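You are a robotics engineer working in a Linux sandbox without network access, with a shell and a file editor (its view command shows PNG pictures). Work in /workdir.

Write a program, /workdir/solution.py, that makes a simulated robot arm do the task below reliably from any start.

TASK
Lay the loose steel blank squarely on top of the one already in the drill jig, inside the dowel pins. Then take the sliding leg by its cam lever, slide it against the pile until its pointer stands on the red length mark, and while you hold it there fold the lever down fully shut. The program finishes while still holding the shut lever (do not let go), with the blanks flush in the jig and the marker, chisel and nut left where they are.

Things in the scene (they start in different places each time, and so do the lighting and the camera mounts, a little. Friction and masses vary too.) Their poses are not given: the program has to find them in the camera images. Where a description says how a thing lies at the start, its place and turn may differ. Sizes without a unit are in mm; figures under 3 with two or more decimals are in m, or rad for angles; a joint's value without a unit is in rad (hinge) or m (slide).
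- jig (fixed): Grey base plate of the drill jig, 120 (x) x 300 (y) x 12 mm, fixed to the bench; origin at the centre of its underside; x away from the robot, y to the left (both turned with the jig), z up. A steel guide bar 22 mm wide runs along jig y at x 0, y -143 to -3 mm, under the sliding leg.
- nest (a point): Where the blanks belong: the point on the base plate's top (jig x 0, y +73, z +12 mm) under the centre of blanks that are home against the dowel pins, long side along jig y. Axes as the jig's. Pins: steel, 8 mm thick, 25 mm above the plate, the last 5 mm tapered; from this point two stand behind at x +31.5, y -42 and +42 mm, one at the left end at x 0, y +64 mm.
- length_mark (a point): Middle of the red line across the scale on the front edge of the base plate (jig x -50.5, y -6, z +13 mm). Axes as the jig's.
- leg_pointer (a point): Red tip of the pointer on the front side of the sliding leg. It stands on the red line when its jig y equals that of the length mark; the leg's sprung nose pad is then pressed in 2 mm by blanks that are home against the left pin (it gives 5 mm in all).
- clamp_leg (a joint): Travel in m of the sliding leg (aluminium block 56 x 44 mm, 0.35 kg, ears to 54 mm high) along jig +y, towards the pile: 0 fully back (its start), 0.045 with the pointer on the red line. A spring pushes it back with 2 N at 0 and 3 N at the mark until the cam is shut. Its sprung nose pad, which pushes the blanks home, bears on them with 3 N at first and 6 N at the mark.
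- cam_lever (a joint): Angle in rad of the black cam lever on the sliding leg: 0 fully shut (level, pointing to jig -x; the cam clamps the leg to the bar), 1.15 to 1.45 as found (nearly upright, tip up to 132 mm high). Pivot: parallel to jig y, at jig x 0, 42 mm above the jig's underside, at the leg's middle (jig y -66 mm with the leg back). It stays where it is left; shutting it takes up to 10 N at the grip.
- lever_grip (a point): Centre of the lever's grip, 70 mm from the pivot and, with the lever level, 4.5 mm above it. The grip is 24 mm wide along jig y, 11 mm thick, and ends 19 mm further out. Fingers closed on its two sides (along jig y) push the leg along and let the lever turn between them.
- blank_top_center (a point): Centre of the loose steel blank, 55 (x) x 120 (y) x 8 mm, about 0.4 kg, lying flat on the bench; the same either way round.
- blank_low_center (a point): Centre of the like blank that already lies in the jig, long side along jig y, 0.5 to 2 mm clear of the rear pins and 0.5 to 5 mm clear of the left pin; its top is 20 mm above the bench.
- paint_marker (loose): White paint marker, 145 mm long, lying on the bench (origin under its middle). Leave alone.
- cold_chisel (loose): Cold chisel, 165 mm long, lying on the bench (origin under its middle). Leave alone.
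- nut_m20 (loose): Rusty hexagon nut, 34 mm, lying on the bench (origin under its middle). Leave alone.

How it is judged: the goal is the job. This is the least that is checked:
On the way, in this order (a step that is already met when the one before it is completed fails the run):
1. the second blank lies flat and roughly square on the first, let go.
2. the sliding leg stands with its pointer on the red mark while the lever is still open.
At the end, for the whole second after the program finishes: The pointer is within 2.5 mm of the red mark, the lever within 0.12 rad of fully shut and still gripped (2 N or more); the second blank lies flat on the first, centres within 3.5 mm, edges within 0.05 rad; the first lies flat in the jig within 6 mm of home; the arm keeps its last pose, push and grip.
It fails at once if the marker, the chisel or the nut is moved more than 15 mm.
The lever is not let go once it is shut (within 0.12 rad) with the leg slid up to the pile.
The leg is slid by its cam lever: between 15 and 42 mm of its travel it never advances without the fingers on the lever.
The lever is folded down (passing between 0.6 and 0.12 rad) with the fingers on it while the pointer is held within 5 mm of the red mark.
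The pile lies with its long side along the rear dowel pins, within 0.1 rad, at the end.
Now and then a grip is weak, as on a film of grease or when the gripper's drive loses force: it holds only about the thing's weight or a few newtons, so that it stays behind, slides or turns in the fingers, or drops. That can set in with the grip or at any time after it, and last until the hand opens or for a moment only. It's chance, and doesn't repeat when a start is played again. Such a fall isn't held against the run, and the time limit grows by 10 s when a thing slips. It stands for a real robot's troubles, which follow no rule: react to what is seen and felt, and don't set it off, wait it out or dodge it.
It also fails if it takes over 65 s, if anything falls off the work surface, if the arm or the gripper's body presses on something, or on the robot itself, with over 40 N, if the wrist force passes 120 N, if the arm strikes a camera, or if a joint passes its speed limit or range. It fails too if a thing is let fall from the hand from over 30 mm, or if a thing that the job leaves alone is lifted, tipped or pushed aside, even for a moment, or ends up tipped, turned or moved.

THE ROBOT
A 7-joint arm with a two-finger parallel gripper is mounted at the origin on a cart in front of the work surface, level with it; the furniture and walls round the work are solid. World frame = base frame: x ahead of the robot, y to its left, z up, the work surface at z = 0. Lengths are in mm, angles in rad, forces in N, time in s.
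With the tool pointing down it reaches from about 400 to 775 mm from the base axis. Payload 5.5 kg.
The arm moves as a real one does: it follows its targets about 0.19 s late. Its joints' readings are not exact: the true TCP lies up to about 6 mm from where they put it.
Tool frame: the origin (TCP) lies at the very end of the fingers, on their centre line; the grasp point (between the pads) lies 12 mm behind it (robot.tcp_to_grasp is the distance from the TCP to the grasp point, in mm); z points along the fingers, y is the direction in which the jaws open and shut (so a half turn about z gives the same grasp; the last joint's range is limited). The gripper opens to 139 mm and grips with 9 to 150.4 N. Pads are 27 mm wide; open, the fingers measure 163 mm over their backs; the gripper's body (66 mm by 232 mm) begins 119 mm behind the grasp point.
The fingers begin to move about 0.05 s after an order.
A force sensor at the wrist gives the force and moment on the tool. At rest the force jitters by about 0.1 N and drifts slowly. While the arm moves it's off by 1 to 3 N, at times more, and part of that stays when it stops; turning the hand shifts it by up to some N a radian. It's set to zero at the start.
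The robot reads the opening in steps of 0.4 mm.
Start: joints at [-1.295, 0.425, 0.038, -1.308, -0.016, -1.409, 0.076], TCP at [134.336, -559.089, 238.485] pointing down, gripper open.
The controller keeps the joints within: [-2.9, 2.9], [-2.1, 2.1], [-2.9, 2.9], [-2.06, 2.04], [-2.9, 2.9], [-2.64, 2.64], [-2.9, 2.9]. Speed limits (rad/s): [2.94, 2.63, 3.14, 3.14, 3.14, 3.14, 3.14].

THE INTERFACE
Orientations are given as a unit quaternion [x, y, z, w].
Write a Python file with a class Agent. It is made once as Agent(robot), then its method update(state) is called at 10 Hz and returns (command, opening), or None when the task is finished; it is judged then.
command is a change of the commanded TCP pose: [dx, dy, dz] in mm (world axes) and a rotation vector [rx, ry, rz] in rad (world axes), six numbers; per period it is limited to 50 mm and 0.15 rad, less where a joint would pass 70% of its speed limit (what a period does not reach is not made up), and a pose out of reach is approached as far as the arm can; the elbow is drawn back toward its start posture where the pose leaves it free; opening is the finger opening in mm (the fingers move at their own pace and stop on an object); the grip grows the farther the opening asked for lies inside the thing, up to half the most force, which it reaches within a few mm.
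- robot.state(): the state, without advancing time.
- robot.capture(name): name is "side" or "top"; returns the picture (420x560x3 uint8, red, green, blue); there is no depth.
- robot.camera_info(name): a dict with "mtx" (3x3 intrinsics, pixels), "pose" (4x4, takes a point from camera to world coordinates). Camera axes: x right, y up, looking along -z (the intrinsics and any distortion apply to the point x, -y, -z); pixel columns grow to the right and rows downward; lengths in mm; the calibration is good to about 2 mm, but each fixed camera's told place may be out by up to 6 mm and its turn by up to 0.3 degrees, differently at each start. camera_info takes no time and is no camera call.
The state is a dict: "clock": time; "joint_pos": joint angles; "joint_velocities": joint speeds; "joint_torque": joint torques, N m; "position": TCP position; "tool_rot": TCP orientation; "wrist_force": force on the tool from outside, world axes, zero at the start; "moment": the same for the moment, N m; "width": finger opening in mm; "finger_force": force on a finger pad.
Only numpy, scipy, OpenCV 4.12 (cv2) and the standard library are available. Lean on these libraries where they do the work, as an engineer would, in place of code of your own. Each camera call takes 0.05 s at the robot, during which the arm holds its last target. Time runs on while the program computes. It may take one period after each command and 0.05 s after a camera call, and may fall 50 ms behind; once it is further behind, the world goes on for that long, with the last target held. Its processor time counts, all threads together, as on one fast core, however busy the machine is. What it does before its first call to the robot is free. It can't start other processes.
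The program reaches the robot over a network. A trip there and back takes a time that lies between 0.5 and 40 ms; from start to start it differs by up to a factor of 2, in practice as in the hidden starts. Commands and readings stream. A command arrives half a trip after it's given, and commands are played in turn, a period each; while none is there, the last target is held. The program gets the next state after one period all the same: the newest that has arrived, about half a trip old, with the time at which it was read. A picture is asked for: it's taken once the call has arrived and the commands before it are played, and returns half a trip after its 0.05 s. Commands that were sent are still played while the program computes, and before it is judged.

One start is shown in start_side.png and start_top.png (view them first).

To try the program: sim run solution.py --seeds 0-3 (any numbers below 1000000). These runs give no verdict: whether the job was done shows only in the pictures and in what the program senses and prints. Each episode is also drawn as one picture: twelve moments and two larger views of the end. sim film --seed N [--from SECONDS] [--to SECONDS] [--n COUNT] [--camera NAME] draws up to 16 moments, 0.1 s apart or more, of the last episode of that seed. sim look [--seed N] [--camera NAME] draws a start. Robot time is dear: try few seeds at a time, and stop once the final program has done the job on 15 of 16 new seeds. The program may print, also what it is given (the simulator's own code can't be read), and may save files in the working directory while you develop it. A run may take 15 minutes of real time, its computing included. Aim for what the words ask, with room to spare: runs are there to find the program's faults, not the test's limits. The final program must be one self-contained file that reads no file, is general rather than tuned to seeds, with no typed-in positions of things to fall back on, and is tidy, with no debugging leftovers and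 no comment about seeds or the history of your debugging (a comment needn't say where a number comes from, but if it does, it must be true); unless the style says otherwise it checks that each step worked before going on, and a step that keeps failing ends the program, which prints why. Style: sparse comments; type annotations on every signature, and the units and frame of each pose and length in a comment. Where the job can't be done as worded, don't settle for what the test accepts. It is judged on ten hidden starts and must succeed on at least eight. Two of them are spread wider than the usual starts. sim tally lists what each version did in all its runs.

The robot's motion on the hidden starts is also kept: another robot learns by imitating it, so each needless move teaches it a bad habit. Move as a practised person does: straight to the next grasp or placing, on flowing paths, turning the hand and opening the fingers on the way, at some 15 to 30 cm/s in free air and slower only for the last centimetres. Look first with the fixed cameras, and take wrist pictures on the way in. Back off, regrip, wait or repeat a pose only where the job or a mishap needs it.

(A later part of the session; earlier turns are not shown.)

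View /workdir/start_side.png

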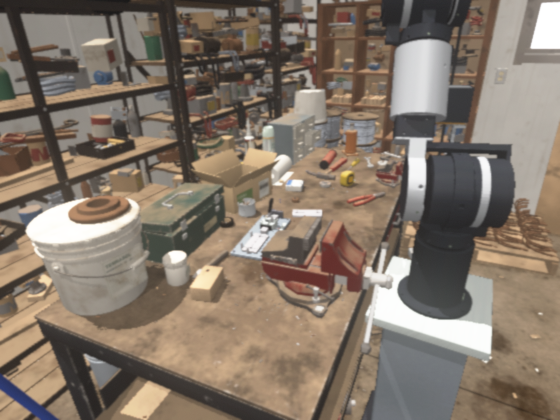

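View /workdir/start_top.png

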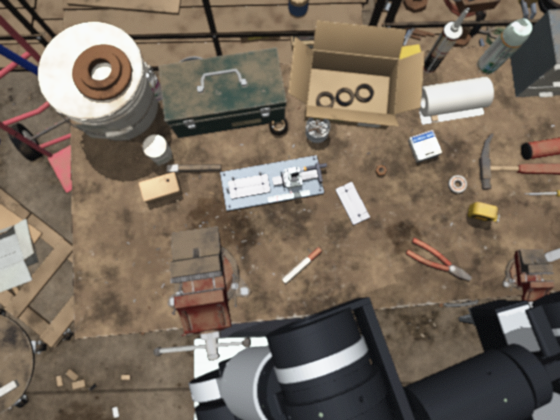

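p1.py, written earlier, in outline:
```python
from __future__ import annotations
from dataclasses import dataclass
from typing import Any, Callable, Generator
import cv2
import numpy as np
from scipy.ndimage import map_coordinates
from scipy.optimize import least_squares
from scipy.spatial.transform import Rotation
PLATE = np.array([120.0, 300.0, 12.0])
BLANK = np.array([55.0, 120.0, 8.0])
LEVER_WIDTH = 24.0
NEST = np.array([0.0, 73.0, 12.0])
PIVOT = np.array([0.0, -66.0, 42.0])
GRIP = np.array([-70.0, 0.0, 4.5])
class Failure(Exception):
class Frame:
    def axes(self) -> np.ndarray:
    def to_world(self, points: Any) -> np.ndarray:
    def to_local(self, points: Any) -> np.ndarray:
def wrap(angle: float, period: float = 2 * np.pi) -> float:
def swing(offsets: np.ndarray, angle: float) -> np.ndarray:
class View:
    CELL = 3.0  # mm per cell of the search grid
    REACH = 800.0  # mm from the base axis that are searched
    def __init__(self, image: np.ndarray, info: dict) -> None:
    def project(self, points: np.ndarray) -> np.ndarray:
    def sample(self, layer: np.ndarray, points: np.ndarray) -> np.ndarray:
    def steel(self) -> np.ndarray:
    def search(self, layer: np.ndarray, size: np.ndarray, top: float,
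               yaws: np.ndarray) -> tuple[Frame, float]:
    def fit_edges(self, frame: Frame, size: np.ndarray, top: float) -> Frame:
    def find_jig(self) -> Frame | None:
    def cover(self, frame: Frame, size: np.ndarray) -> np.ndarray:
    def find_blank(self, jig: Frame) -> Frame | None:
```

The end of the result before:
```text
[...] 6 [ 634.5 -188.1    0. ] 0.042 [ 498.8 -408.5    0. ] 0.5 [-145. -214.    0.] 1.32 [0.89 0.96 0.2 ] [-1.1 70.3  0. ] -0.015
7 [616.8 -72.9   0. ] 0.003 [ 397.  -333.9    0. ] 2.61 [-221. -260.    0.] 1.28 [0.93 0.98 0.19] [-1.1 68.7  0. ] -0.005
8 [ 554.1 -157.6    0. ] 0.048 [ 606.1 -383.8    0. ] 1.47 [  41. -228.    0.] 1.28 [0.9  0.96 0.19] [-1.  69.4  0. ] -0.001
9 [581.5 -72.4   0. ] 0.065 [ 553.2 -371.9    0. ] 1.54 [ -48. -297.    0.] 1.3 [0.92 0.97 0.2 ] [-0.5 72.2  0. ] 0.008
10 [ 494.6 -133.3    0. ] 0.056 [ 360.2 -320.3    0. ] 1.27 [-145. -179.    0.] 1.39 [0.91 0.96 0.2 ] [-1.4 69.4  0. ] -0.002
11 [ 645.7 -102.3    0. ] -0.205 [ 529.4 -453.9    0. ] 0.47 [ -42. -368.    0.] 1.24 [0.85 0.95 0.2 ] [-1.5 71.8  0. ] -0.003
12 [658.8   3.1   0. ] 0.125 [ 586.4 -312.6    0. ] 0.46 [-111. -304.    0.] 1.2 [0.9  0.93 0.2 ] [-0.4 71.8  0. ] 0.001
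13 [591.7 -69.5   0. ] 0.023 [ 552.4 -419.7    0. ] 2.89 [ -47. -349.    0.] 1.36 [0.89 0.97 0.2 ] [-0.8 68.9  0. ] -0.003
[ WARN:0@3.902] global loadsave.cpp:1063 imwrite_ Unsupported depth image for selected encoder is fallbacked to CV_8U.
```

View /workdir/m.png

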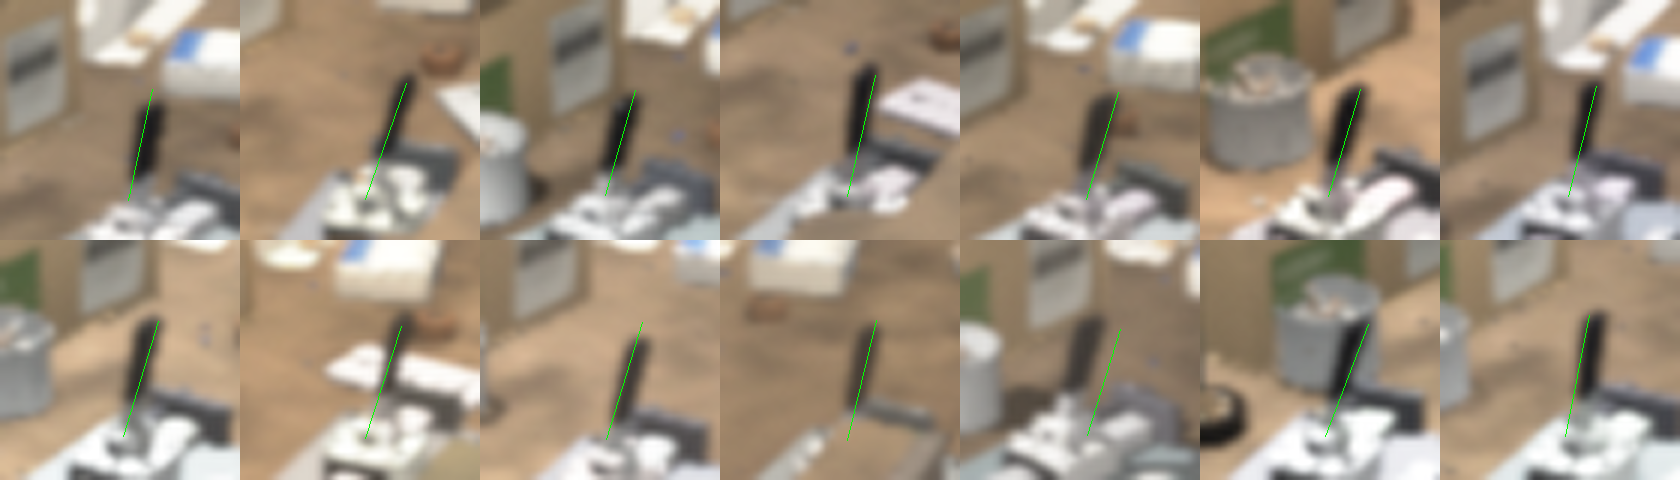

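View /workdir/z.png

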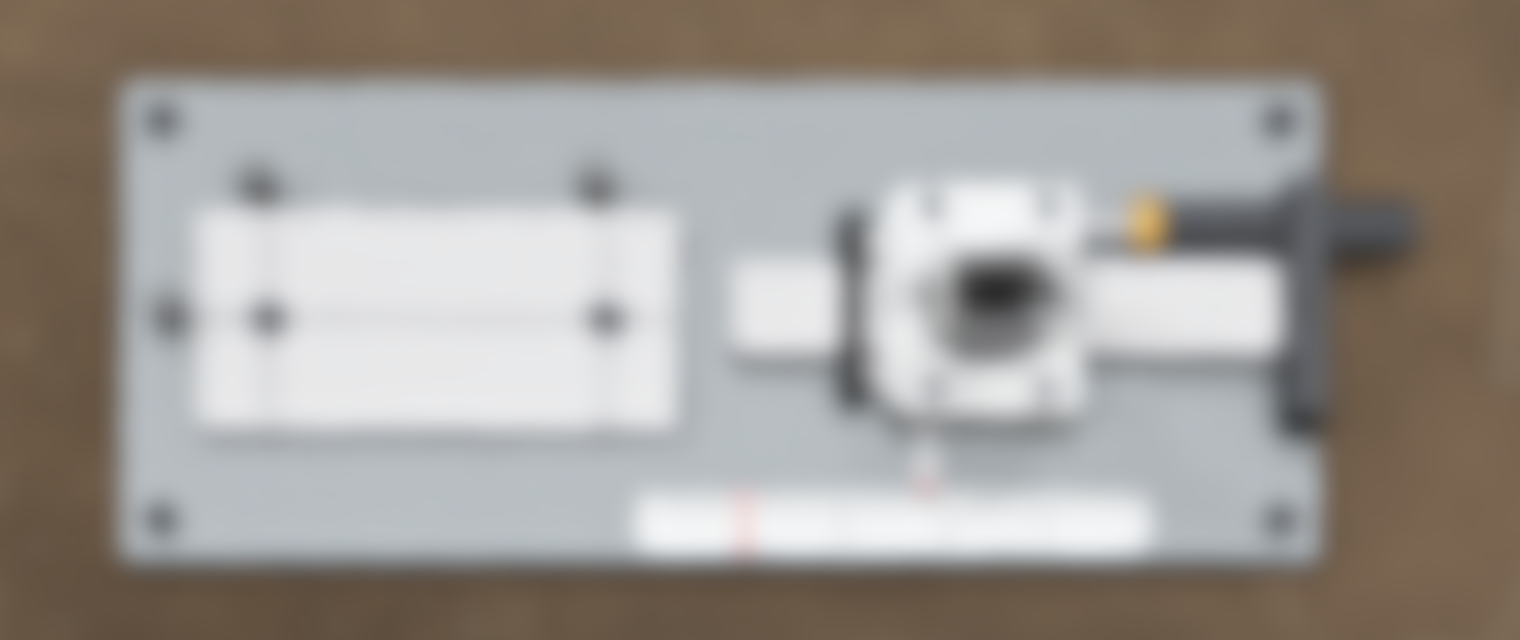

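```bash
cd /workdir; cat > p2.py <<'E'


PERIOD = 0.1
X, Y, Z = np.eye(3)
Steps = Generator[None, None, Any]


def rounded(points: list[np.ndarray], radius: float) -> np.ndarray:
    """Dense path through points (mm) with each corner cut from up to radius (mm) away."""
    path = [points[0]]
    t = np.linspace(0, 1, 20)[:, None]
    for i in range(1, len(points) - 1):
        corner, cuts = points[i], []
        for j in (i - 1, i + 1):
            leg = points[j] - corner
            share = 0.8 if j in (0, len(points) - 1) else 0.5
            cuts.append(leg * min(share, radius / (np.linalg.norm(leg) + 1e-9)))
        path.extend(corner + (1 - t) ** 2 * cuts[0] + t ** 2 * cuts[1])
    return np.array(path + [points[-1]])


def timed(path: np.ndarray, speed: float, end_speed: float) -> tuple[np.ndarray, np.ndarray]:
    """Evenly spaced points (mm) along path and their times (s), for speeds in mm/s."""
    accel = 700.0
    length = np.r_[0, np.cumsum(np.linalg.norm(np.diff(path, axis=0), axis=1) + 1e-6)]
    s, ds = np.linspace(0, length[-1], max(5, int(length[-1] / 3)), retstep=True)
    points = np.column_stack([np.interp(s, length, axis) for axis in path.T])
    bend = np.linalg.norm(np.diff(points, 2, axis=0), axis=1) / ds ** 2
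    limit = np.r_[0, np.minimum(speed ** 2, accel / (bend + 1e-9)), end_speed ** 2]
    v = np.sqrt((limit + 2 * accel * np.abs(s[:, None] - s)).min(1))
    return points, np.r_[0, np.cumsum(2 * ds / (v[1:] + v[:-1]))]


class Agent:
    def __init__(self, robot: Any) -> None:
        self.robot = robot
        self.read(robot.state())
        self.target = self.position.copy()
        self.rotation = Rotation.from_quat(self.state["tool_rot"])
        jaws = self.rotation.apply(Y)
        self.yaw = float(np.arctan2(jaws[1], jaws[0]))
        self.opening = self.width
        self.phase = ''
        self.job = self.run()

    def read(self, state):
        self.state = state
        self.position = np.array(state["position"])
        self.force = np.array(state["wrist_force"])
        self.width = state["width"]

    def update(self, state):
        self.read(state)
        target, rotation = self.target.copy(), self.rotation
        try:
            next(self.job)
        except StopIteration:
            return None
        self.rotation = Rotation.from_euler("xz", [np.pi, self.yaw + np.pi / 2])
        return np.r_[self.target - target, (self.rotation * rotation.inv()).as_rotvec()], self.opening

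    def travel(self, points, yaw, opening=None, end_speed=0., radius=60., speed=260., turn=(0.1,0.85)):
        path, times = timed(rounded([self.target, *points], radius), speed, end_speed)
        yaw0, op0 = self.yaw, self.opening
        n = int(np.ceil(max(times[-1] / PERIOD, 1.5*abs(yaw - yaw0) / 0.14/(turn[1]-turn[0]))))
        for f in np.arange(1, n + 1) / n:
            self.target = np.array([np.interp(f * times[-1], times, a) for a in path.T])
            u = np.clip((f - turn[0]) / (turn[1]-turn[0]), 0, 1)
            self.yaw = yaw0 + (yaw - yaw0) * u * u * (3 - 2 * u)
            if opening is not None: self.opening = op0+(opening-op0)*u
            yield

    def wait(self, n):
        for _ in range(n): yield

    def touch(self, d, dist, thr=5, v=12.):
        f0 = self.force.copy()
        for _ in range(int(dist / v / PERIOD)):
            self.target = self.target + d * v * PERIOD
            yield
            if (f0 - self.force) @ d > thr:
                self.target = self.target + d*((self.position-self.target)@d)
                return True
        print('no touch', self.phase)
        return False

    def snap(self): pass

    def run(self):
        view = View(self.robot.capture("top"), self.robot.camera_info("top"))
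        jig = view.find_jig(); blank = view.find_blank(jig)
        ang = view.lever_angle(jig, np.arange(1.1, 1.5, .01))
        self.jig=jig; self.ang=ang
        jx, jy, _ = jig.axes
        yaw = self.yaw + wrap(blank.yaw - self.yaw, np.pi)
        self.phase='go'
        yield from self.travel([blank.origin + 90 * Z, blank.origin + 10 * Z], yaw, 83, 12)
        self.phase='bench'
        yield from self.touch(-Z, 25)
        self.target = self.target+1.2*Z
        self.phase='close'
        self.opening = 45
        yield from self.wait(7)
        self.snap()
        self.phase='carry'
        yaw = self.yaw + wrap(jig.yaw - self.yaw, np.pi)
        h = self.target[2]
        yield from self.travel([self.target + 70 * Z, jig.to_world([-125, -66, 70]), jig.to_world([-14, 58, 70]),jig.to_world([-14, 58, 24+h])], yaw)
        yield from self.wait(4)
        self.snap()
        self.phase='rear'
        yield from self.touch(jx, 35)
        ex=jig.to_local(self.target)[0]
        self.target = self.target-1.5*jx
        yield from self.wait(4)
        self.phase='left'
        yield from self.touch(jy, 35)
        self.target = self.target-2.5*jy
        yield from self.wait(4)
        self.phase='down'
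        yield from self.touch(-Z, 12,v=8)
        ez=self.target[2]-21.2
        yield from self.wait(2)
        self.phase='open'
        self.opening=66
        yield from self.wait(3)
        self.phase='tolever'
        piv=PIVOT+[ex,4,ez]
        g=piv+swing(GRIP,ang)-11.5*Z
        yaw = self.yaw0 + wrap(jig.yaw+np.pi/2 - self.yaw0, np.pi)
        yield from self.travel([self.target+135*Z, jig.to_world([g[0],g[1],165]), jig.to_world(g)], yaw, 56, turn=(.15,.75))
        yield from self.wait(2)
        self.snap()
        self.phase='grip'
        for o in list(range(52,27,-4))+[26,25,24,23,23,23,22,22,22]:
            self.opening=o; yield
        self.phase='slide'
        for _ in range(8):
            self.target=self.target+3.5*jy; yield
        yield from self.touch(jy,35,18,10)
        self.target=self.target-3*jy
        yield from self.wait(5)
        self.snap()
        self.phase='fold'
        piv[1]=jig.to_local(self.target)[1]
        for a in np.r_[np.arange(ang,.15,-.05),np.arange(.15,-.15,-.015)]:
            self.target=jig.to_world(piv+swing(GRIP,a)-11.5*Z); yield
            if a<.15 and self.force[2]>25: break
        self.phase='end'
        yield from self.wait(4)
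        self.snap()
E
cat > dbg.py <<'E'

import pickle
_A=Agent
class Agent(_A):
    def __init__(s,r):
        super().__init__(r); s.log=[]; s.pics=[]; s.yaw0=s.yaw
    def snap(s): s.pics.append((s.robot.capture('top'),s.robot.capture('side')))
    def update(s,st):
        o=super().update(st)
        s.log.append((s.phase,st,s.target.copy(),s.opening,s.yaw))
        if o is None: pickle.dump((s.log,s.pics,s.jig.origin,s.jig.yaw,s.ang),open('/workdir/data/log.pkl','wb'))
        return o
E
cat > show.py <<'E'
import pickle,sys
from p1 import *
np.set_printoptions(suppress=True,linewidth=200,formatter={'float':lambda x:f'{x:7.2f}'})
log,pics,o,y,a=pickle.load(open('data/log.pkl','rb'));j=Frame(o,y)
for ph,s,t,op,yaw in log:
    print(f"{ph:7s}{s['clock']:5.1f}",j.to_local(t),j.to_local(s['position']),j.axes@s['wrist_force'],j.axes@s['moment'],f"{op:.0f} {s['width']:.1f} {s['finger_force']:.1f} q7 {s['joint_pos'][6]:.2f}")
cv2.imwrite('m.png',np.vstack([np.hstack([cv2.resize(p[k][120:320,190:440,::-1],None,fx=1.6,fy=1.6) for p in pics]) for k in(0,1)]))
E
cat p1.py p2.py dbg.py > t.py; time sim run t.py --seeds 0; python3 show.py | cut -c1-150; ls pics
```

```text
seed 0: ran (27.93 s, 0.26 s of it while the program computed)
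  peaks (forces smoothed over 0.04 s; joint_speed as a share of its limit): {'wrist_N': 41.62, 'joint_speed': 0.44}
seed 0 drawn, picture: /workdir/pics/film_15_0.png
1 run
go       0.0 [-379.23 -501.89  237.06] [-381.99 -503.52  238.23] [   0.00    0.00    0.00] [  -0.00   -0.00   -0.01] 139 138.7 0.0 q7 0.08
go       0.4 [-371.12 -497.11  233.59] [-381.96 -503.54  238.21] [  -0.11   -0.04   -0.10] [  -0.02    0.01   -0.00] 139 138.7 0.0 q7 0.08
go       0.5 [-357.61 -489.15  227.82] [-381.41 -503.20  238.00] [  -0.72   -0.39    0.09] [  -0.05    0.08   -0.00] 137 138.7 0.0 q7 0.08
go       0.6 [-338.77 -478.03  219.78] [-377.48 -501.15  236.29] [  -1.29   -0.56    0.18] [  -0.06    0.10    0.00] 134 138.0 0.0 q7 0.09
go       0.7 [-318.20 -465.91  210.99] [-369.03 -496.23  232.59] [  -1.85   -1.02    0.28] [  -0.08    0.15    0.01] 131 135.3 0.0 q7 0.11
go       0.8 [-297.64 -453.79  202.21] [-354.56 -488.08  227.18] [  -1.78   -0.76    0.33] [  -0.04    0.10    0.02] 128 132.6 0.0 q7 0.14
go       0.9 [-277.08 -441.66  193.43] [-336.25 -477.65  220.67] [  -0.59   -0.62   -0.56] [  -0.00    0.04    0.01] 124 129.2 0.0 q7 0.19
go       1.0 [-256.51 -429.54  184.65] [-316.15 -465.93  212.66] [   0.30    0.13   -0.12] [  -0.01    0.02    0.00] 121 126.2 0.0 q7 0.26
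go       1.1 [-235.95 -417.41  175.87] [-295.19 -453.60  203.94] [  -0.74    0.31   -0.16] [   0.00    0.00   -0.00] 118 123.2 0.0 q7 0.33
go       1.2 [-215.39 -405.29  167.08] [-274.27 -441.19  195.05] [   0.81    0.49   -0.80] [   0.03   -0.02    0.01] 115 120.1 0.0 q7 0.41
go       1.3 [-194.82 -393.16  158.30] [-253.85 -429.18  186.36] [  -0.78   -0.12   -0.55] [   0.02    0.00    0.01] 112 117.1 0.0 q7 0.50
go       1.4 [-174.26 -381.04  149.52] [-233.88 -416.88  177.31] [  -0.30   -0.03   -0.91] [   0.01   -0.00    0.01] 109 114.1 0.0 q7 0.59
go       1.5 [-153.70 -368.91  140.74] [-213.75 -404.32  168.19] [   0.36    0.78   -0.33] [  -0.00    0.02    0.00] 106 110.7 0.0 q7 0.68
go       1.6 [-133.13 -356.79  131.96] [-193.22 -392.17  159.37] [   0.01    0.43    0.44] [  -0.02   -0.02    0.00] 103 107.6 0.0 q7 0.77
go       1.7 [-112.57 -344.66  123.17] [-172.63 -379.99  150.66] [   0.60    0.99   -0.24] [   0.02   -0.02   -0.01] 100 104.6 0.0 q7 0.86
go       1.8 [ -92.00 -332.54  114.39] [-152.08 -367.84  141.86] [   0.27    0.11   -0.71] [  -0.00   -0.03   -0.01] 97 101.6 0.0 q7 0.96
go       1.9 [ -72.31 -320.93  105.05] [-131.55 -355.69  133.16] [   1.23    0.01    0.26] [   0.01   -0.01   -0.01] 94 98.5 0.0 q7 1.04
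go       2.0 [ -58.24 -312.63   94.28] [-110.98 -343.40  124.33] [   0.85   -0.05    0.01] [   0.05   -0.05    0.00] 90 95.5 0.0 q7 1.13
go       2.1 [ -47.27 -306.16   80.51] [ -90.92 -331.46  115.30] [   0.70   -0.16    0.82] [   0.05   -0.06   -0.00] 87 92.1 0.0 q7 1.21
go       2.2 [ -39.71 -301.70   63.86] [ -73.18 -320.76  105.23] [   0.80   -0.47    0.36] [   0.05   -0.09   -0.02] 84 89.1 0.0 q7 1.27
go       2.3 [ -35.60 -299.28   43.65] [ -58.76 -312.00   93.50] [   1.11    0.89    1.31] [   0.06   -0.10    0.00] 83 86.0 0.0 q7 1.32
go       2.4 [ -34.89 -298.86   25.77] [ -47.83 -305.56   79.51] [   1.61    0.38    0.55] [   0.04   -0.09   -0.00] 83 83.8 0.0 q7 1.36
go       2.5 [ -34.89 -298.86   14.65] [ -39.55 -301.81   63.00] [   1.59   -0.18    0.44] [   0.05   -0.15   -0.00] 83 83.0 0.0 q7 1.38
go       2.6 [ -34.89 -298.86   10.00] [ -36.00 -299.86   44.13] [   1.41   -0.11   -0.85] [   0.02   -0.10    0.00] 83 83.0 0.0 q7 1.39
bench    2.7 [ -34.89 -298.86    8.80] [ -35.55 -298.94   27.60] [   1.02    0.80   -2.08] [   0.01   -0.05   -0.00] 83 83.0 0.0 q7 1.40
bench    2.8 [ -34.89 -298.86    7.60] [ -35.60 -298.75   16.97] [   0.85   -0.20   -1.54] [   0.01   -0.03    0.01] 83 83.0 0.0 q7 1.40
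bench    2.9 [ -34.89 -298.86    6.40] [ -34.96 -298.61   12.18] [   1.15    0.05   -0.87] [   0.01   -0.03    0.01] 83 83.0 0.0 q7 1.40
bench    3.0 [ -34.89 -298.86    5.20] [ -34.20 -298.92   10.59] [   0.86   -0.54    0.09] [   0.02   -0.04   -0.00] 83 83.0 0.0 q7 1.40
bench    3.1 [ -34.89 -298.86    4.00] [ -34.05 -299.26    9.36] [   1.19   -0.23   -0.20] [  -0.01   -0.06    0.02] 83 83.0 0.0 q7 1.41
bench    3.2 [ -34.89 -298.86    2.80] [ -34.26 -299.37    7.70] [   0.92   -0.51    0.11] [   0.01   -0.02    0.01] 83 83.0 0.0 q7 1.41
bench    3.3 [ -34.89 -298.86    1.60] [ -34.57 -299.36    5.95] [   0.96   -0.54   -0.16] [   0.01   -0.04    0.01] 83 83.0 0.0 q7 1.41
close    3.4 [ -34.89 -298.86    5.60] [ -34.76 -299.32    4.40] [  -0.56    0.89    7.99] [   0.08   -0.35    0.01] 45 83.0 5.3 q7 1.41
close    3.5 [ -34.89 -298.86    5.60] [ -33.36 -299.68    4.21] [  11.27   -1.39    9.50] [  -0.47   -3.31    0.07] 45 79.6 4.8 q7 1.41
close    3.6 [ -34.89 -298.86    5.60] [ -32.05 -299.97    4.14] [   7.07   -1.73    6.21] [  -0.50   -2.07   -0.00] 45 56.1 3.2 q7 1.41
close    3.7 [ -34.89 -298.86    5.60] [ -32.46 -299.86    4.15] [   5.95   -1.98    0.88] [  -0.55   -1.64   -0.00] 45 54.2 75.1 q7 1.41
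close    3.8 [ -34.89 -298.86    5.60] [ -33.94 -299.39    4.30] [   1.02    0.00    2.17] [  -0.05   -0.26   -0.00] 45 54.2 78.1 q7 1.41
close    3.9 [ -34.89 -298.86    5.60] [ -35.02 -299.10    4.41] [   0.71   -0.26   -3.78] [  -0.02   -0.03    0.00] 45 54.2 75.4 q7 1.41
close    4.0 [ -34.89 -298.86    5.60] [ -35.21 -298.95    4.71] [   0.45   -0.05   -3.98] [  -0.00   -0.02   -0.01] 45 54.2 75.2 q7 1.41
carry    4.1 [ -34.89 -298.86    9.17] [ -35.11 -299.08    5.15] [   0.91   -0.34   -3.92] [   0.00   -0.05    0.02] 45 54.2 75.2 q7 1.41
carry    4.4 [ -34.90 -298.84   19.59] [ -34.84 -299.24    5.79] [   1.03   -0.22   -4.31] [  -0.03   -0.09    0.01] 45 54.2 75.2 q7 1.41
carry    4.5 [ -35.46 -297.40   36.15] [ -35.71 -298.81    6.52] [   1.25   -0.21   -4.98] [  -0.02   -0.07    0.01] 45 54.2 75.2 q7 1.41
carry    4.6 [ -37.63 -291.78   52.11] [ -36.54 -298.35   11.16] [   0.82    0.36   -6.07] [   0.01   -0.03   -0.01] 45 54.2 75.2 q7 1.41
carry    4.7 [ -41.41 -282.01   63.72] [ -36.33 -298.00   22.13] [   1.29   -0.98   -5.28] [  -0.07   -0.07    0.01] 45 54.2 75.2 q7 1.41
carry    4.8 [ -47.08 -267.36   71.30] [ -36.85 -296.84   37.56] [   1.10   -1.78   -3.81] [  -0.13   -0.10    0.03] 45 54.2 75.2 q7 1.42
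carry    4.9 [ -54.03 -249.41   74.18] [ -37.92 -292.25   53.15] [   1.72   -2.86   -2.63] [  -0.31   -0.12    0.01] 45 54.2 75.2 q7 1.42
carry    5.0 [ -63.11 -225.94   73.85] [ -41.18 -280.71   64.27] [   1.44   -1.22   -2.56] [  -0.13   -0.11   -0.00] 45 54.2 75.2 q7 1.42
carry    5.1 [ -72.47 -201.74   73.27] [ -48.02 -264.91   70.85] [   0.81   -1.54   -3.55] [  -0.10   -0.01   -0.01] 45 54.2 75.2 q7 1.43
carry    5.2 [ -81.84 -177.54   72.68] [ -55.18 -245.97   73.81] [   0.36   -2.08   -4.61] [  -0.14   -0.09   -0.00] 45 54.2 75.2 q7 1.43
carry    5.3 [ -91.20 -153.34   72.10] [ -63.66 -223.56   74.65] [   1.26   -1.19   -3.51] [  -0.06   -0.07    0.01] 45 54.2 75.2 q7 1.44
carry    5.4 [-100.57 -129.14   71.52] [ -72.60 -199.68   74.76] [   0.78   -0.17   -3.52] [  -0.01   -0.06    0.00] 45 54.2 75.2 q7 1.45
carry    5.5 [-108.29 -106.03   70.99] [ -81.75 -175.47   74.48] [   0.26   -0.52   -3.69] [   0.01   -0.05    0.01] 45 54.2 75.2 q7 1.47
carry    5.6 [-110.90  -85.67   70.60] [ -91.05 -151.24   73.98] [   0.70   -0.03   -3.25] [   0.03   -0.02   -0.01] 45 54.2 75.2 q7 1.48
carry    5.7 [-108.78  -65.04   70.29] [ -99.85 -127.44   73.55] [   0.32    0.49   -3.84] [   0.06    0.03    0.00] 45 54.2 75.2 q7 1.50
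carry    5.8 [-101.51  -45.14   70.09] [-106.01 -105.06   73.58] [  -0.24   -0.31   -3.81] [   0.07    0.12    0.00] 45 54.2 75.2 q7 1.52
carry    5.9 [ -90.28  -27.67   70.01] [-108.32  -84.51   73.57] [  -0.47   -0.80   -3.86] [  -0.02    0.14    0.01] 45 54.2 75.2 q7 1.54
carry    6.0 [ -74.14   -9.19   70.00] [-106.01  -64.34   73.42] [   0.94    0.12   -3.63] [   0.01   -0.02    0.00] 45 54.2 75.2 q7 1.56
carry    6.1 [ -56.83   10.15   70.00] [ -98.50  -45.07   73.65] [  -0.43    0.45   -4.05] [   0.08    0.15    0.01] 45 54.2 75.2 q7 1.59
carry    6.2 [ -40.06   28.89   68.77] [ -86.11  -26.97   73.79] [  -0.58   -0.36   -3.23] [   0.01    0.06    0.01] 45 54.2 75.2 q7 1.61
carry    6.3 [ -26.48   44.06   63.66] [ -71.28   -8.49   72.59] [  -0.52   -0.98   -3.71] [   0.03    0.03    0.01] 45 54.2 75.2 q7 1.64
carry    6.4 [ -18.19   53.32   55.14] [ -55.22   10.34   71.36] [   0.59   -0.19   -3.51] [   0.05   -0.05    0.00] 45 54.2 75.2 q7 1.67
carry    6.5 [ -14.40   57.55   43.48] [ -39.64   28.25   68.66] [   1.29    0.57   -3.31] [   0.15   -0.15    0.00] 45 54.2 75.2 q7 1.70
carry    6.6 [ -14.00   58.00   33.17] [ -27.43   42.66   62.83] [   0.80    0.22   -3.21] [   0.21   -0.17    0.01] 45 54.2 75.2 q7 1.72
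carry    6.7 [ -14.00   58.00   29.60] [ -20.93   51.54   53.54] [   1.86    1.46   -3.47] [   0.21   -0.12    0.00] 45 54.2 75.2 q7 1.73
carry    6.8 [ -14.00   58.00   29.60] [ -17.30   55.80   42.65] [   1.08    0.17   -4.44] [   0.09   -0.14   -0.01] 45 54.2 75.2 q7 1.74
carry    6.9 [ -14.00   58.00   29.60] [ -15.47   57.41   34.80] [   1.03    0.42   -4.73] [   0.11   -0.10    0.01] 45 54.2 75.2 q7 1.74
carry    7.0 [ -14.00   58.00   29.60] [ -14.41   56.90   31.66] [   0.33   -0.21   -4.51] [   0.03   -0.04    0.01] 45 54.2 75.2 q7 1.74
carry    7.1 [ -14.00   58.00   29.60] [ -13.70   56.58   31.30] [   0.55   -0.28   -4.01] [   0.00   -0.06   -0.00] 45 54.2 75.2 q7 1.74
rear     7.2 [ -12.80   58.00   29.60] [ -13.49   56.95   31.29] [   0.50    0.15   -3.58] [   0.03   -0.03   -0.00] 45 54.2 75.2 q7 1.74
rear     7.4 [ -11.60   58.00   29.60] [ -14.44   57.40   29.90] [   0.29   -0.15   -4.08] [   0.02    0.01   -0.01] 45 54.2 75.2 q7 1.74
rear     7.5 [ -10.40   58.00   29.60] [ -13.43   57.59   29.93] [   0.47   -0.08   -3.88] [   0.03   -0.02   -0.01] 45 54.2 75.2 q7 1.74
rear     7.6 [  -9.20   58.00   29.60] [ -11.67   57.72   30.02] [   0.93    0.11   -4.02] [   0.01   -0.09    0.00] 45 54.2 75.2 q7 1.74
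rear     7.7 [  -8.00   58.00   29.60] [ -10.90   57.65   29.85] [   0.50    0.10   -4.11] [   0.04   -0.03    0.01] 45 54.2 75.2 q7 1.74
rear     7.8 [  -6.80   58.00   29.60] [  -9.99   57.63   29.79] [   0.56    0.33   -3.65] [   0.01   -0.02   -0.00] 45 54.2 75.2 q7 1.74
rear     7.9 [  -5.60   58.00   29.60] [  -8.89   57.68   29.78] [   0.44    0.22   -3.61] [   0.00   -0.02   -0.00] 45 54.2 75.2 q7 1.74
rear     8.0 [  -4.40   58.00   29.60] [  -7.71   57.62   29.81] [   0.37   -0.07   -3.79] [   0.01   -0.03   -0.00] 45 54.2 75.2 q7 1.74
rear     8.1 [  -3.20   58.00   29.60] [  -6.58   57.66   29.81] [   0.63    0.26   -3.68] [   0.02   -0.05    0.01] 45 54.2 75.2 q7 1.74
rear     8.2 [  -2.00   58.00   29.60] [  -5.38   57.67   29.85] [   0.42   -0.02   -3.81] [   0.02   -0.04    0.01] 45 54.2 75.2 q7 1.73
rear     8.3 [  -0.80   58.00   29.60] [  -4.23   57.70   29.85] [   0.57   -0.12   -3.84] [   0.02   -0.04   -0.01] 45 54.2 75.2 q7 1.73
rear     8.4 [   0.40   58.00   29.60] [  -3.05   57.67   29.83] [   0.36   -0.26   -3.74] [   0.02   -0.02   -0.00] 45 54.2 75.2 q7 1.73
rear     8.5 [   1.60   58.00   29.60] [  -1.84   57.65   29.82] [   0.58    0.05   -3.89] [   0.01   -0.04   -0.02] 45 54.2 75.2 q7 1.73
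rear     8.6 [   2.80   58.00   29.60] [  -0.69   57.65   29.82] [   0.56   -0.19   -4.05] [   0.02   -0.03    0.00] 45 54.2 75.2 q7 1.73
rear     8.7 [   4.00   58.00   29.60] [   0.54   57.69   29.81] [   0.47   -0.19   -3.89] [   0.02   -0.03   -0.00] 45 54.2 75.2 q7 1.73
rear     8.8 [   5.20   58.00   29.60] [   0.88   57.71   29.73] [  -4.27   -0.01   -1.86] [   0.01    1.31    0.13] 45 54.2 75.2 q7 1.73
rear     8.9 [  -0.52   58.00   29.60] [   0.98   57.71   29.46] [  -8.83   -0.08   -0.78] [  -0.03    2.47    0.04] 45 54.2 75.2 q7 1.73
rear     9.0 [  -0.52   58.00   29.60] [   0.99   57.66   29.11] [ -11.28    0.05    0.28] [   0.03    3.18    0.03] 45 54.2 75.2 q7 1.73
rear     9.1 [  -0.52   58.00   29.60] [   0.87   57.58   28.65] [  -2.25    0.25   -2.73] [   0.10    0.66    0.02] 45 54.2 75.2 q7 1.73
rear     9.2 [  -0.52   58.00   29.60] [   0.43   57.44   28.64] [   0.56   -0.37   -4.19] [   0.00   -0.05    0.00] 45 54.2 75.2 q7 1.73
left     9.3 [  -0.52   59.20   29.60] [  -0.11   57.54   29.46] [   0.38   -0.19   -3.81] [   0.01   -0.02   -0.01] 45 54.2 75.2 q7 1.73
left     9.4 [  -0.52   60.40   29.60] [  -0.18   57.63   29.84] [   0.64   -0.13   -3.77] [   0.02   -0.03    0.01] 45 54.2 75.2 q7 1.73
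left     9.5 [  -0.52   61.60   29.60] [  -0.35   57.89   29.86] [   0.45   -0.28   -4.09] [  -0.01   -0.04    0.01] 45 54.2 75.2 q7 1.73
left     9.6 [  -0.52   62.80   29.60] [  -0.46   58.94   29.84] [   0.77   -0.32   -3.68] [   0.00   -0.04    0.00] 45 54.2 75.2 q7 1.73
left     9.7 [  -0.52   64.00   29.60] [  -0.59   60.13   29.91] [   0.58   -0.31   -3.95] [   0.03   -0.03    0.01] 45 54.2 75.2 q7 1.73
left     9.8 [  -0.52   65.20   29.60] [  -0.74   61.41   29.90] [   0.56   -0.16   -3.99] [   0.02   -0.03    0.01] 45 54.2 75.2 q7 1.73
left     9.9 [  -0.52   66.40   29.60] [  -0.82   62.58   29.98] [   0.18   -0.13   -3.99] [   0.01   -0.01    0.01] 45 54.2 75.2 q7 1.74
left    10.0 [  -0.52   67.60   29.60] [  -0.36   63.79   30.26] [   0.51   -0.21   -3.95] [   0.02   -0.03    0.01] 45 54.2 75.2 q7 1.74
left    10.1 [  -0.52   68.80   29.60] [   0.00   65.03   30.57] [   0.61   -0.08   -3.63] [   0.02   -0.05    0.00] 45 54.2 75.2 q7 1.74
left    10.2 [  -0.52   70.00   29.60] [   0.07   66.19   30.37] [   0.49   -0.07   -3.99] [   0.03   -0.03   -0.01] 45 54.2 75.2 q7 1.74
left    10.3 [  -0.52   71.20   29.60] [   0.11   67.42   30.10] [   0.68   -0.33   -3.86] [   0.01   -0.04   -0.02] 45 54.2 75.2 q7 1.74
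left    10.4 [  -0.52   72.40   29.60] [  -0.10   68.60   29.92] [   0.36   -0.04   -3.96] [   0.02   -0.03   -0.00] 45 54.2 75.2 q7 1.74
left    10.5 [  -0.52   73.60   29.60] [  -0.24   69.76   29.87] [   0.56   -0.02   -3.82] [   0.03   -0.04   -0.00] 45 54.2 75.2 q7 1.75
left    10.6 [  -0.52   74.80   29.60] [  -0.31   70.90   29.87] [   0.75   -0.08   -3.74] [   0.02   -0.03    0.00] 45 54.2 75.2 q7 1.75
left    10.7 [  -0.52   76.00   29.60] [  -0.32   72.15   29.91] [   0.86   -0.12   -3.77] [   0.04   -0.03    0.01] 45 54.2 75.2 q7 1.75
left    10.8 [  -0.52   77.20   29.60] [  -0.45   73.31   29.84] [   0.36   -0.33   -3.85] [   0.01   -0.03   -0.00] 45 54.2 75.2 q7 1.75
left    10.9 [  -0.52   78.40   29.60] [  -0.40   74.49   29.85] [   0.65   -0.06   -3.78] [   0.02   -0.04    0.01] 45 54.2 75.2 q7 1.75
left    11.0 [  -0.52   72.38   29.60] [  -0.50   74.88   29.90] [   0.98   -5.42   -4.04] [  -1.47   -0.14   -0.02] 45 54.2 75.2 q7 1.75
left    11.1 [  -0.52   72.38   29.60] [  -0.51   75.45   29.94] [   0.62   -4.59   -3.53] [  -1.15   -0.05   -0.01] 45 54.2 75.2 q7 1.76
left    11.2 [  -0.52   72.38   29.60] [  -0.51   75.44   29.91] [   0.44   -0.95   -3.92] [  -0.23   -0.08   -0.02] 45 54.2 75.2 q7 1.75
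< truncated lines 112-153 >
...   0.04    0.02] 56 56.1 0.0 q7 0.05
tolever 15.5 [ -13.40  -62.00  104.36] [ -13.35  -61.76  123.16] [  -1.19   -1.49   -0.13] [  -0.06    0.03    0.01] 56 56.1 0.0 q7 0.04
tolever 15.6 [ -13.40  -62.00  102.37] [ -13.64  -62.34  114.53] [  -0.94   -1.20   -0.45] [  -0.03    0.03    0.00] 56 56.1 0.0 q7 0.04
tolever 15.7 [ -13.40  -62.00  102.37] [ -13.63  -62.08  108.62] [  -1.28   -0.59   -0.40] [   0.01    0.05    0.03] 56 56.1 0.0 q7 0.04
tolever 15.8 [ -13.40  -62.00  102.37] [ -13.47  -62.02  105.22] [  -1.37   -0.53   -0.59] [   0.01    0.03   -0.00] 56 56.1 0.0 q7 0.03
grip    15.9 [ -13.40  -62.00  102.37] [ -13.36  -62.08  103.64] [  -1.26   -0.69   -0.32] [   0.01    0.03    0.02] 52 56.1 0.0 q7 0.03
grip    16.1 [ -13.40  -62.00  102.37] [ -13.82  -62.17  102.61] [  -1.30   -0.58   -0.08] [  -0.01    0.04    0.01] 48 54.2 0.0 q7 0.03
grip    16.2 [ -13.40  -62.00  102.37] [ -13.53  -62.30  102.72] [  -1.38   -0.77    0.06] [   0.01    0.03    0.01] 44 50.4 0.0 q7 0.02
grip    16.3 [ -13.40  -62.00  102.37] [ -13.43  -62.52  102.75] [  -1.39   -0.86    0.02] [  -0.01    0.04    0.01] 40 46.2 0.0 q7 0.02
grip    16.4 [ -13.40  -62.00  102.37] [ -13.36  -62.51  102.66] [  -1.58   -0.89   -0.02] [  -0.00    0.04    0.02] 36 42.4 0.0 q7 0.02
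grip    16.5 [ -13.40  -62.00  102.37] [ -13.31  -62.38  102.60] [  -1.45   -0.77   -0.09] [  -0.02    0.03    0.02] 32 38.3 0.0 q7 0.02
grip    16.6 [ -13.40  -62.00  102.37] [ -13.22  -62.33  102.56] [  -1.47   -0.61    0.01] [   0.00    0.04   -0.00] 28 34.5 0.0 q7 0.02
grip    16.7 [ -13.40  -62.00  102.37] [ -13.15  -62.52  102.61] [  -1.59   -2.78   -0.69] [  -0.53    0.10    0.00] 26 30.3 0.9 q7 0.01
grip    16.8 [ -13.40  -62.00  102.37] [ -13.13  -63.00  102.64] [  -0.62   -3.28   -1.63] [  -0.71   -0.13    0.01] 25 27.3 1.3 q7 0.01
grip    16.9 [ -13.40  -62.00  102.37] [ -13.13  -62.92  102.58] [  -2.18   -3.32   -0.17] [  -0.69    0.24    0.02] 24 25.8 1.2 q7 0.01
grip    17.0 [ -13.40  -62.00  102.37] [ -12.98  -62.77  102.65] [  -2.37   -3.46    0.18] [  -0.70    0.34    0.00] 23 24.6 1.2 q7 0.01
grip    17.1 [ -13.40  -62.00  102.37] [ -13.05  -62.54  102.65] [  -1.65   -3.08   -0.26] [  -0.69    0.15    0.01] 23 23.9 31.2 q7 0.01
grip    17.2 [ -13.40  -62.00  102.37] [ -13.05  -62.46  102.65] [  -1.30   -3.14   -0.49] [  -0.68    0.06    0.01] 23 23.9 35.2 q7 0.00
grip    17.3 [ -13.40  -62.00  102.37] [ -13.10  -62.42  102.62] [  -0.96   -3.20   -0.70] [  -0.70   -0.03   -0.01] 22 23.9 35.2 q7 0.00
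grip    17.4 [ -13.40  -62.00  102.37] [ -13.04  -62.37  102.68] [  -0.67   -3.30   -0.96] [  -0.70   -0.14   -0.01] 22 23.5 68.2 q7 -0.00
grip    17.5 [ -13.40  -62.00  102.37] [ -13.13  -62.37  102.61] [  -0.28   -3.30   -0.85] [  -0.70   -0.23   -0.00] 22 23.5 70.3 q7 -0.00
slide   17.6 [ -13.40  -58.50  102.37] [ -13.12  -62.37  102.67] [  -0.08   -3.33   -1.26] [  -0.70   -0.30    0.02] 22 23.5 70.3 q7 -0.00
slide   17.7 [ -13.40  -55.00  102.37] [ -13.08  -62.35  102.66] [  -0.10   -3.58   -1.10] [  -0.74   -0.37   -0.01] 22 23.5 70.3 q7 -0.00
slide   17.8 [ -13.40  -51.50  102.37] [ -13.23  -61.39  102.61] [   0.63   -3.67   -1.05] [  -0.79   -0.58   -0.01] 22 23.5 70.3 q7 -0.00
slide   17.9 [ -13.40  -48.00  102.37] [ -13.26  -58.55  102.67] [   1.15   -3.50   -3.00] [  -0.81   -0.75   -0.02] 22 23.5 70.3 q7 -0.00
slide   18.0 [ -13.40  -44.50  102.37] [ -13.23  -54.97  102.70] [   0.24   -3.55   -4.69] [  -0.80   -0.50   -0.02] 22 23.5 70.3 q7 0.00
slide   18.1 [ -13.40  -41.00  102.37] [ -13.26  -51.39  102.68] [   1.27   -3.81   -4.69] [  -0.85   -0.88   -0.03] 22 23.5 70.3 q7 0.01
slide   18.2 [ -13.40  -37.50  102.37] [ -13.25  -48.00  102.64] [   0.31   -4.26   -0.19] [  -0.84   -0.62   -0.03] 22 23.5 70.3 q7 0.01
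slide   18.3 [ -13.40  -34.00  102.37] [ -13.29  -44.79  102.59] [  -0.07   -4.15    5.57] [  -0.86   -0.39   -0.03] 22 23.5 70.3 q7 0.02
slide   18.4 [ -13.40  -33.00  102.37] [ -13.29  -41.50  102.56] [  -0.82   -3.90    8.76] [  -0.86   -0.30   -0.00] 22 23.5 70.3 q7 0.02
slide   18.5 [ -13.40  -32.00  102.37] [ -13.30  -38.09  102.52] [  -0.99   -3.85   10.19] [  -0.85   -0.21   -0.01] 22 23.5 70.3 q7 0.02
slide   18.6 [ -13.40  -31.00  102.37] [ -13.33  -35.26  102.53] [  -1.11   -3.55    8.50] [  -0.83   -0.22   -0.02] 22 23.5 70.3 q7 0.03
slide   18.7 [ -13.40  -30.00  102.37] [ -13.30  -33.60  102.60] [  -0.20   -4.00    5.56] [  -0.86   -0.42   -0.02] 22 23.5 70.3 q7 0.03
slide   18.8 [ -13.40  -29.00  102.37] [ -13.36  -32.44  102.58] [   0.36   -3.87    2.26] [  -0.89   -0.60   -0.02] 22 23.5 70.3 q7 0.03
slide   18.9 [ -13.40  -28.00  102.37] [ -13.37  -31.35  102.63] [   1.37   -4.14    0.09] [  -0.90   -0.72   -0.02] 22 23.5 70.3 q7 0.03
slide   19.0 [ -13.40  -27.00  102.37] [ -13.37  -30.27  102.68] [   1.82   -4.30   -2.90] [  -0.93   -0.95   -0.00] 22 23.5 70.3 q7 0.03
slide   19.1 [ -13.40  -26.00  102.37] [ -13.49  -29.20  102.66] [   2.58   -4.25   -6.09] [  -0.95   -1.18    0.02] 22 23.5 70.3 q7 0.03
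slide   19.2 [ -13.40  -25.00  102.37] [ -13.51  -28.19  102.65] [   2.70   -3.90   -5.08] [  -0.90   -1.32   -0.01] 22 23.5 70.3 q7 0.03
slide   19.3 [ -13.40  -24.00  102.37] [ -13.62  -27.27  102.62] [   3.07   -4.21   -4.57] [  -0.95   -1.40    0.00] 22 23.5 70.3 q7 0.03
slide   19.4 [ -13.40  -23.00  102.37] [ -13.60  -26.43  102.64] [   3.31   -4.93   -5.14] [  -1.22   -1.46   -0.00] 22 23.5 70.4 q7 0.03
slide   19.5 [ -13.40  -22.00  102.37] [ -13.61  -25.50  102.65] [   3.51   -5.09   -4.45] [  -1.20   -1.47   -0.00] 22 23.5 70.3 q7 0.04
slide   19.6 [ -13.40  -21.00  102.37] [ -13.63  -24.63  102.63] [   3.35   -4.67   -4.40] [  -1.21   -1.45   -0.00] 22 23.5 70.3 q7 0.04
slide   19.7 [ -13.40  -20.00  102.37] [ -13.62  -23.60  102.65] [   3.23   -5.09   -4.39] [  -1.21   -1.46   -0.02] 22 23.5 70.3 q7 0.04
slide   19.8 [ -13.40  -19.00  102.37] [ -13.62  -22.88  102.67] [   3.54   -6.17   -5.24] [  -1.49   -1.51    0.02] 22 23.5 70.4 q7 0.04
slide   19.9 [ -13.40  -18.00  102.37] [ -13.59  -22.25  102.66] [   3.76   -7.67   -6.05] [  -1.93   -1.58   -0.00] 22 23.5 70.4 q7 0.04
slide   20.0 [ -13.40  -17.00  102.37] [ -13.63  -21.67  102.68] [   3.80   -8.43   -6.13] [  -2.15   -1.63    0.02] 22 23.5 70.4 q7 0.04
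slide   20.1 [ -13.40  -16.00  102.37] [ -13.67  -21.02  102.65] [   4.05   -9.48   -6.61] [  -2.41   -1.68    0.02] 22 23.5 70.5 q7 0.04
slide   20.2 [ -13.40  -15.00  102.37] [ -13.72  -20.32  102.61] [   4.10  -10.35   -7.16] [  -2.68   -1.71    0.02] 22 23.5 70.5 q7 0.04
slide   20.3 [ -13.40  -14.00  102.37] [ -13.71  -19.66  102.65] [   4.49  -11.42   -7.63] [  -2.94   -1.76    0.01] 22 23.5 70.5 q7 0.04
slide   20.4 [ -13.40  -13.00  102.37] [ -13.70  -18.96  102.65] [   4.67  -12.11   -8.04] [  -3.19   -1.82    0.02] 22 23.5 70.5 q7 0.04
slide   20.5 [ -13.40  -12.00  102.37] [ -13.72  -18.22  102.66] [   4.84  -13.20   -8.45] [  -3.45   -1.86    0.05] 22 23.5 70.5 q7 0.05
slide   20.6 [ -13.40  -11.00  102.37] [ -13.73  -17.61  102.66] [   5.12  -14.25   -9.08] [  -3.70   -1.87    0.03] 22 23.5 70.6 q7 0.05
slide   20.7 [ -13.40  -10.00  102.37] [ -13.71  -16.95  102.69] [   4.87  -15.02   -9.63] [  -3.97   -1.94    0.03] 22 23.5 70.6 q7 0.05
slide   20.8 [ -13.40   -9.00  102.37] [ -13.71  -16.34  102.69] [   5.34  -17.55  -10.34] [  -4.69   -2.02    0.04] 22 23.5 70.7 q7 0.05
slide   20.9 [ -13.40   -8.00  102.37] [ -13.79  -16.19  102.69] [   5.62  -20.01  -11.63] [  -5.33   -2.15    0.07] 22 23.5 70.7 q7 0.05
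slide   21.0 [ -13.40  -19.04  102.37] [ -13.82  -16.04  102.67] [   5.96  -22.69  -12.64] [  -6.12   -2.27    0.08] 22 23.5 70.8 q7 0.05
slide   21.1 [ -13.40  -19.04  102.37] [ -13.83  -15.87  102.70] [   6.25  -23.80  -13.65] [  -6.53   -2.36    0.09] 22 23.5 70.7 q7 0.05
slide   21.2 [ -13.40  -19.04  102.37] [ -13.60  -16.50  102.65] [   1.97  -13.50   -4.66] [  -3.61   -1.04    0.02] 22 23.5 70.4 q7 0.05
slide   21.3 [ -13.40  -19.04  102.37] [ -13.46  -18.90  102.66] [   0.62  -11.61   -3.37] [  -2.92   -0.61    0.04] 22 23.5 70.4 q7 0.04
slide   21.4 [ -13.40  -19.04  102.37] [ -13.46  -20.07  102.65] [   0.21   -9.78   -2.45] [  -2.52   -0.52    0.04] 22 23.5 70.4 q7 0.04
fold    21.5 [ -13.40  -19.04  102.37] [ -13.42  -20.27  102.68] [   0.12   -9.34   -2.51] [  -2.44   -0.52    0.03] 22 23.5 70.4 q7 0.04
fold    21.8 [ -16.82  -19.04  101.56] [ -13.44  -20.65  102.65] [   0.33   -8.73   -2.45] [  -2.29   -0.49    0.05] 22 23.5 70.4 q7 0.03
fold    21.9 [ -20.19  -19.04  100.59] [ -13.44  -20.73  102.67] [   0.96   -8.58   -2.81] [  -2.25   -0.69    0.05] 22 23.5 70.4 q7 0.03
fold    22.0 [ -23.50  -19.04   99.45] [ -14.00  -21.21  102.36] [   1.88   -7.94   16.69] [  -2.00   -1.23    0.07] 22 23.5 70.4 q7 0.03
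fold    22.1 [ -26.76  -19.04   98.14] [ -14.81  -21.51  102.23] [   6.84   -8.18   15.62] [  -2.02   -2.84    0.07] 22 23.5 70.4 q7 0.03
fold    22.2 [ -29.94  -19.04   96.68] [ -16.03  -21.40  102.02] [  11.78   -8.36   12.12] [  -2.12   -4.38    0.05] 22 23.5 70.4 q7 0.03
fold    22.3 [ -33.05  -19.04   95.05] [ -19.06  -21.36  101.18] [  10.02   -8.21   15.54] [  -2.09   -4.05    0.00] 22 23.5 70.4 q7 0.03
fold    22.4 [ -36.07  -19.04   93.27] [ -22.48  -21.45  100.09] [   7.75   -7.63   19.72] [  -2.01   -3.52    0.03] 22 23.5 70.5 q7 0.03
fold    22.5 [ -39.00  -19.04   91.35] [ -25.93  -21.52   98.76] [   6.34   -8.04   22.81] [  -1.97   -3.00   -0.00] 22 23.5 70.5 q7 0.03
fold    22.6 [ -41.83  -19.04   89.28] [ -29.43  -21.61   97.19] [   3.81   -7.85   25.66] [  -1.96   -2.51    0.02] 22 23.5 70.5 q7 0.02
fold    22.7 [ -44.56  -19.04   87.07] [ -32.93  -21.68   95.40] [   1.80   -8.21   27.13] [  -1.95   -1.87   -0.01] 22 23.5 70.6 q7 0.02
fold    22.8 [ -47.17  -19.04   84.72] [ -36.24  -21.73   93.45] [   0.53   -7.92   27.80] [  -1.94   -1.41    0.01] 22 23.5 70.6 q7 0.02
fold    22.9 [ -49.66  -19.04   82.25] [ -39.58  -21.76   91.26] [  -1.44   -7.49   28.44] [  -1.94   -0.95    0.00] 22 23.5 70.6 q7 0.02
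fold    23.0 [ -52.02  -19.04   79.66] [ -42.73  -21.77   88.91] [  -3.07   -8.02   27.86] [  -1.97   -0.54    0.01] 22 23.5 70.6 q7 0.02
fold    23.1 [ -54.25  -19.04   76.96] [ -45.79  -21.75   86.42] [  -3.97   -8.22   27.60] [  -2.00   -0.27   -0.02] 22 23.5 70.6 q7 0.02
fold    23.2 [ -56.34  -19.04   74.14] [ -48.63  -21.79   83.78] [  -5.52   -8.09   26.64] [  -2.02   -0.02   -0.02] 22 23.5 70.6 q7 0.02
fold    23.3 [ -58.29  -19.04   71.23] [ -51.31  -21.84   81.04] [  -5.72   -8.46   26.03] [  -2.06    0.20   -0.01] 22 23.5 70.6 q7 0.02
fold    23.4 [ -60.09  -19.04   68.22] [ -53.79  -21.78   78.26] [  -6.67   -8.35   26.45] [  -2.02    0.44   -0.03] 22 23.5 70.7 q7 0.01
fold    23.5 [ -61.74  -19.04   65.12] [ -56.18  -21.79   75.31] [  -7.86   -7.89   26.01] [  -2.01    0.62   -0.01] 22 23.5 70.7 q7 0.01
fold    23.6 [ -63.23  -19.04   61.95] [ -58.20  -21.81   72.51] [  -5.92   -8.52   22.83] [  -2.07    0.12   -0.02] 22 23.5 70.7 q7 0.01
fold    23.7 [ -64.56  -19.04   58.70] [ -59.89  -21.75   69.82] [  -8.72   -8.96   23.65] [  -2.12    0.81   -0.03] 22 23.5 70.7 q7 0.01
fold    23.8 [ -65.73  -19.04   55.40] [ -61.41  -21.83   67.25] [  -7.24   -8.32   21.69] [  -2.19    0.65   -0.02] 22 23.5 70.7 q7 0.01
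fold    23.9 [ -66.73  -19.04   52.03] [ -63.18  -21.77   64.27] [ -10.87   -8.30   24.90] [  -2.02    0.93   -0.01] 22 23.5 70.7 q7 0.01
fold    24.0 [ -67.56  -19.04   48.63] [ -64.77  -21.91   60.93] [  -4.88   -8.81   19.43] [  -2.09   -0.02   -0.03] 22 23.5 70.7 q7 0.01
fold    24.1 [ -67.56  -19.04   48.63] [ -66.08  -21.73   57.44] [  -9.51   -9.20   17.33] [  -2.28    1.07   -0.04] 22 23.5 70.8 q7 0.01
fold    24.2 [ -67.77  -19.04   47.60] [ -67.35  -21.80   54.00] [  -7.99   -8.29   19.97] [  -2.07    0.99   -0.02] 22 23.5 70.7 q7 0.01
fold    24.3 [ -67.97  -19.04   46.56] [ -68.24  -21.74   51.57] [ -12.05   -7.95   20.14] [  -1.93    1.57    0.00] 22 23.5 70.6 q7 0.01
fold    24.4 [ -68.16  -19.04   45.53] [ -68.65  -21.62   50.41] [ -12.13   -7.84   23.50] [  -1.86    1.76    0.01] 22 23.5 70.6 q7 0.00
fold    24.5 [ -68.33  -19.04   44.49] [ -68.92  -21.62   49.44] [ -13.00   -7.92   24.49] [  -1.92    1.96    0.00] 22 23.5 70.6 q7 0.00
fold    24.6 [ -68.48  -19.04   43.45] [ -69.14  -21.60   48.43] [ -12.22   -7.77   23.12] [  -1.97    1.95   -0.01] 22 23.5 70.6 q7 0.00
fold    24.7 [ -68.62  -19.04   42.41] [ -69.42  -21.60   47.34] [ -12.54   -7.51   22.11] [  -1.92    1.78   -0.01] 22 23.5 70.6 q7 0.00
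fold    24.8 [ -68.74  -19.04   41.36] [ -69.58  -21.63   46.25] [ -11.84   -7.87   20.20] [  -1.98    1.59   -0.02] 22 23.5 70.5 q7 0.00
fold    24.9 [ -68.85  -19.04   40.31] [ -69.78  -21.67   45.20] [ -12.95   -7.98   19.09] [  -1.97    1.89   -0.03] 22 23.5 70.5 q7 0.00
fold    25.0 [ -68.94  -19.04   39.27] [ -69.89  -21.69   44.15] [ -13.23   -8.32   17.34] [  -1.91    2.01    0.01] 22 23.5 70.4 q7 0.00
fold    25.1 [ -69.02  -19.04   38.22] [ -70.09  -21.65   43.04] [ -14.36   -8.28   17.57] [  -2.00    2.51    0.01] 22 23.5 70.3 q7 0.00
fold    25.2 [ -69.08  -19.04   37.17] [ -70.24  -21.72   41.95] [ -14.42   -9.30   18.46] [  -2.14    2.57    0.00] 22 23.5 70.3 q7 0.00
fold    25.3 [ -69.12  -19.04   36.12] [ -70.47  -21.71   40.86] [ -11.46   -9.39   16.18] [  -2.32    1.68   -0.05] 22 23.5 70.4 q7 0.00
fold    25.4 [ -69.15  -19.04   35.06] [ -70.64  -21.76   39.71] [ -12.38   -9.08   17.77] [  -2.22    1.81   -0.03] 22 23.5 70.3 q7 -0.00
fold    25.5 [ -69.16  -19.04   34.01] [ -70.86  -21.70   38.70] [ -13.39   -8.60   20.55] [  -2.14    2.15   -0.02] 22 23.5 70.2 q7 -0.00
fold    25.6 [ -69.16  -19.04   32.96] [ -70.84  -21.76   37.74] [ -11.13   -9.08   16.82] [  -2.24    1.76   -0.03] 22 23.5 70.2 q7 -0.00
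fold    25.7 [ -69.14  -19.04   31.91] [ -71.15  -21.58   36.56] [ -11.49   -8.19   18.72] [  -2.05    1.35   -0.03] 22 23.5 70.1 q7 -0.00
fold    25.8 [ -69.10  -19.04   30.86] [ -71.11  -21.58   35.37] [ -14.42   -7.86   18.57] [  -1.93    2.26    0.01] 22 23.5 70.0 q7 -0.00
fold    25.9 [ -69.05  -19.04   29.80] [ -71.09  -21.61   34.33] [ -12.63   -9.02   14.96] [  -2.19    1.96   -0.01] 22 23.5 70.0 q7 -0.00
fold    26.0 [ -68.98  -19.04   28.75] [ -71.18  -21.66   33.25] [ -12.85   -9.06   16.32] [  -2.17    2.10   -0.00] 22 23.5 69.9 q7 -0.00
end     26.1 [ -68.98  -19.04   28.75] [ -71.32  -21.68   32.25] [ -14.07   -8.58   19.71] [  -2.13    2.45   -0.03] 22 23.5 69.9 q7 -0.00
end     26.2 [ -68.98  -19.04   28.75] [ -71.10  -21.74   31.28] [ -13.16   -9.07   18.74] [  -2.21    2.15   -0.01] 22 23.5 69.8 q7 -0.00
end     26.3 [ -68.98  -19.04   28.75] [ -71.41  -21.75   30.75] [ -16.19   -7.26   31.40] [  -1.82    2.83    0.00] 22 23.5 69.8 q7 -0.00
end     26.4 [ -68.98  -19.04   28.75] [ -71.32  -21.84   30.68] [ -21.98   -7.22   34.56] [  -1.60    4.51    0.05] 22 23.5 69.7 q7 -0.00
end     26.5 [ -68.98  -19.04   28.75] [ -71.16  -21.79   30.75] [ -12.12  -10.19   29.94] [  -2.43    1.87   -0.07] 22 23.5 70.0 q7 -0.00
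film_15_0.png

real	0m29.705s
user	0m0.017s
sys	0m0.010s
```

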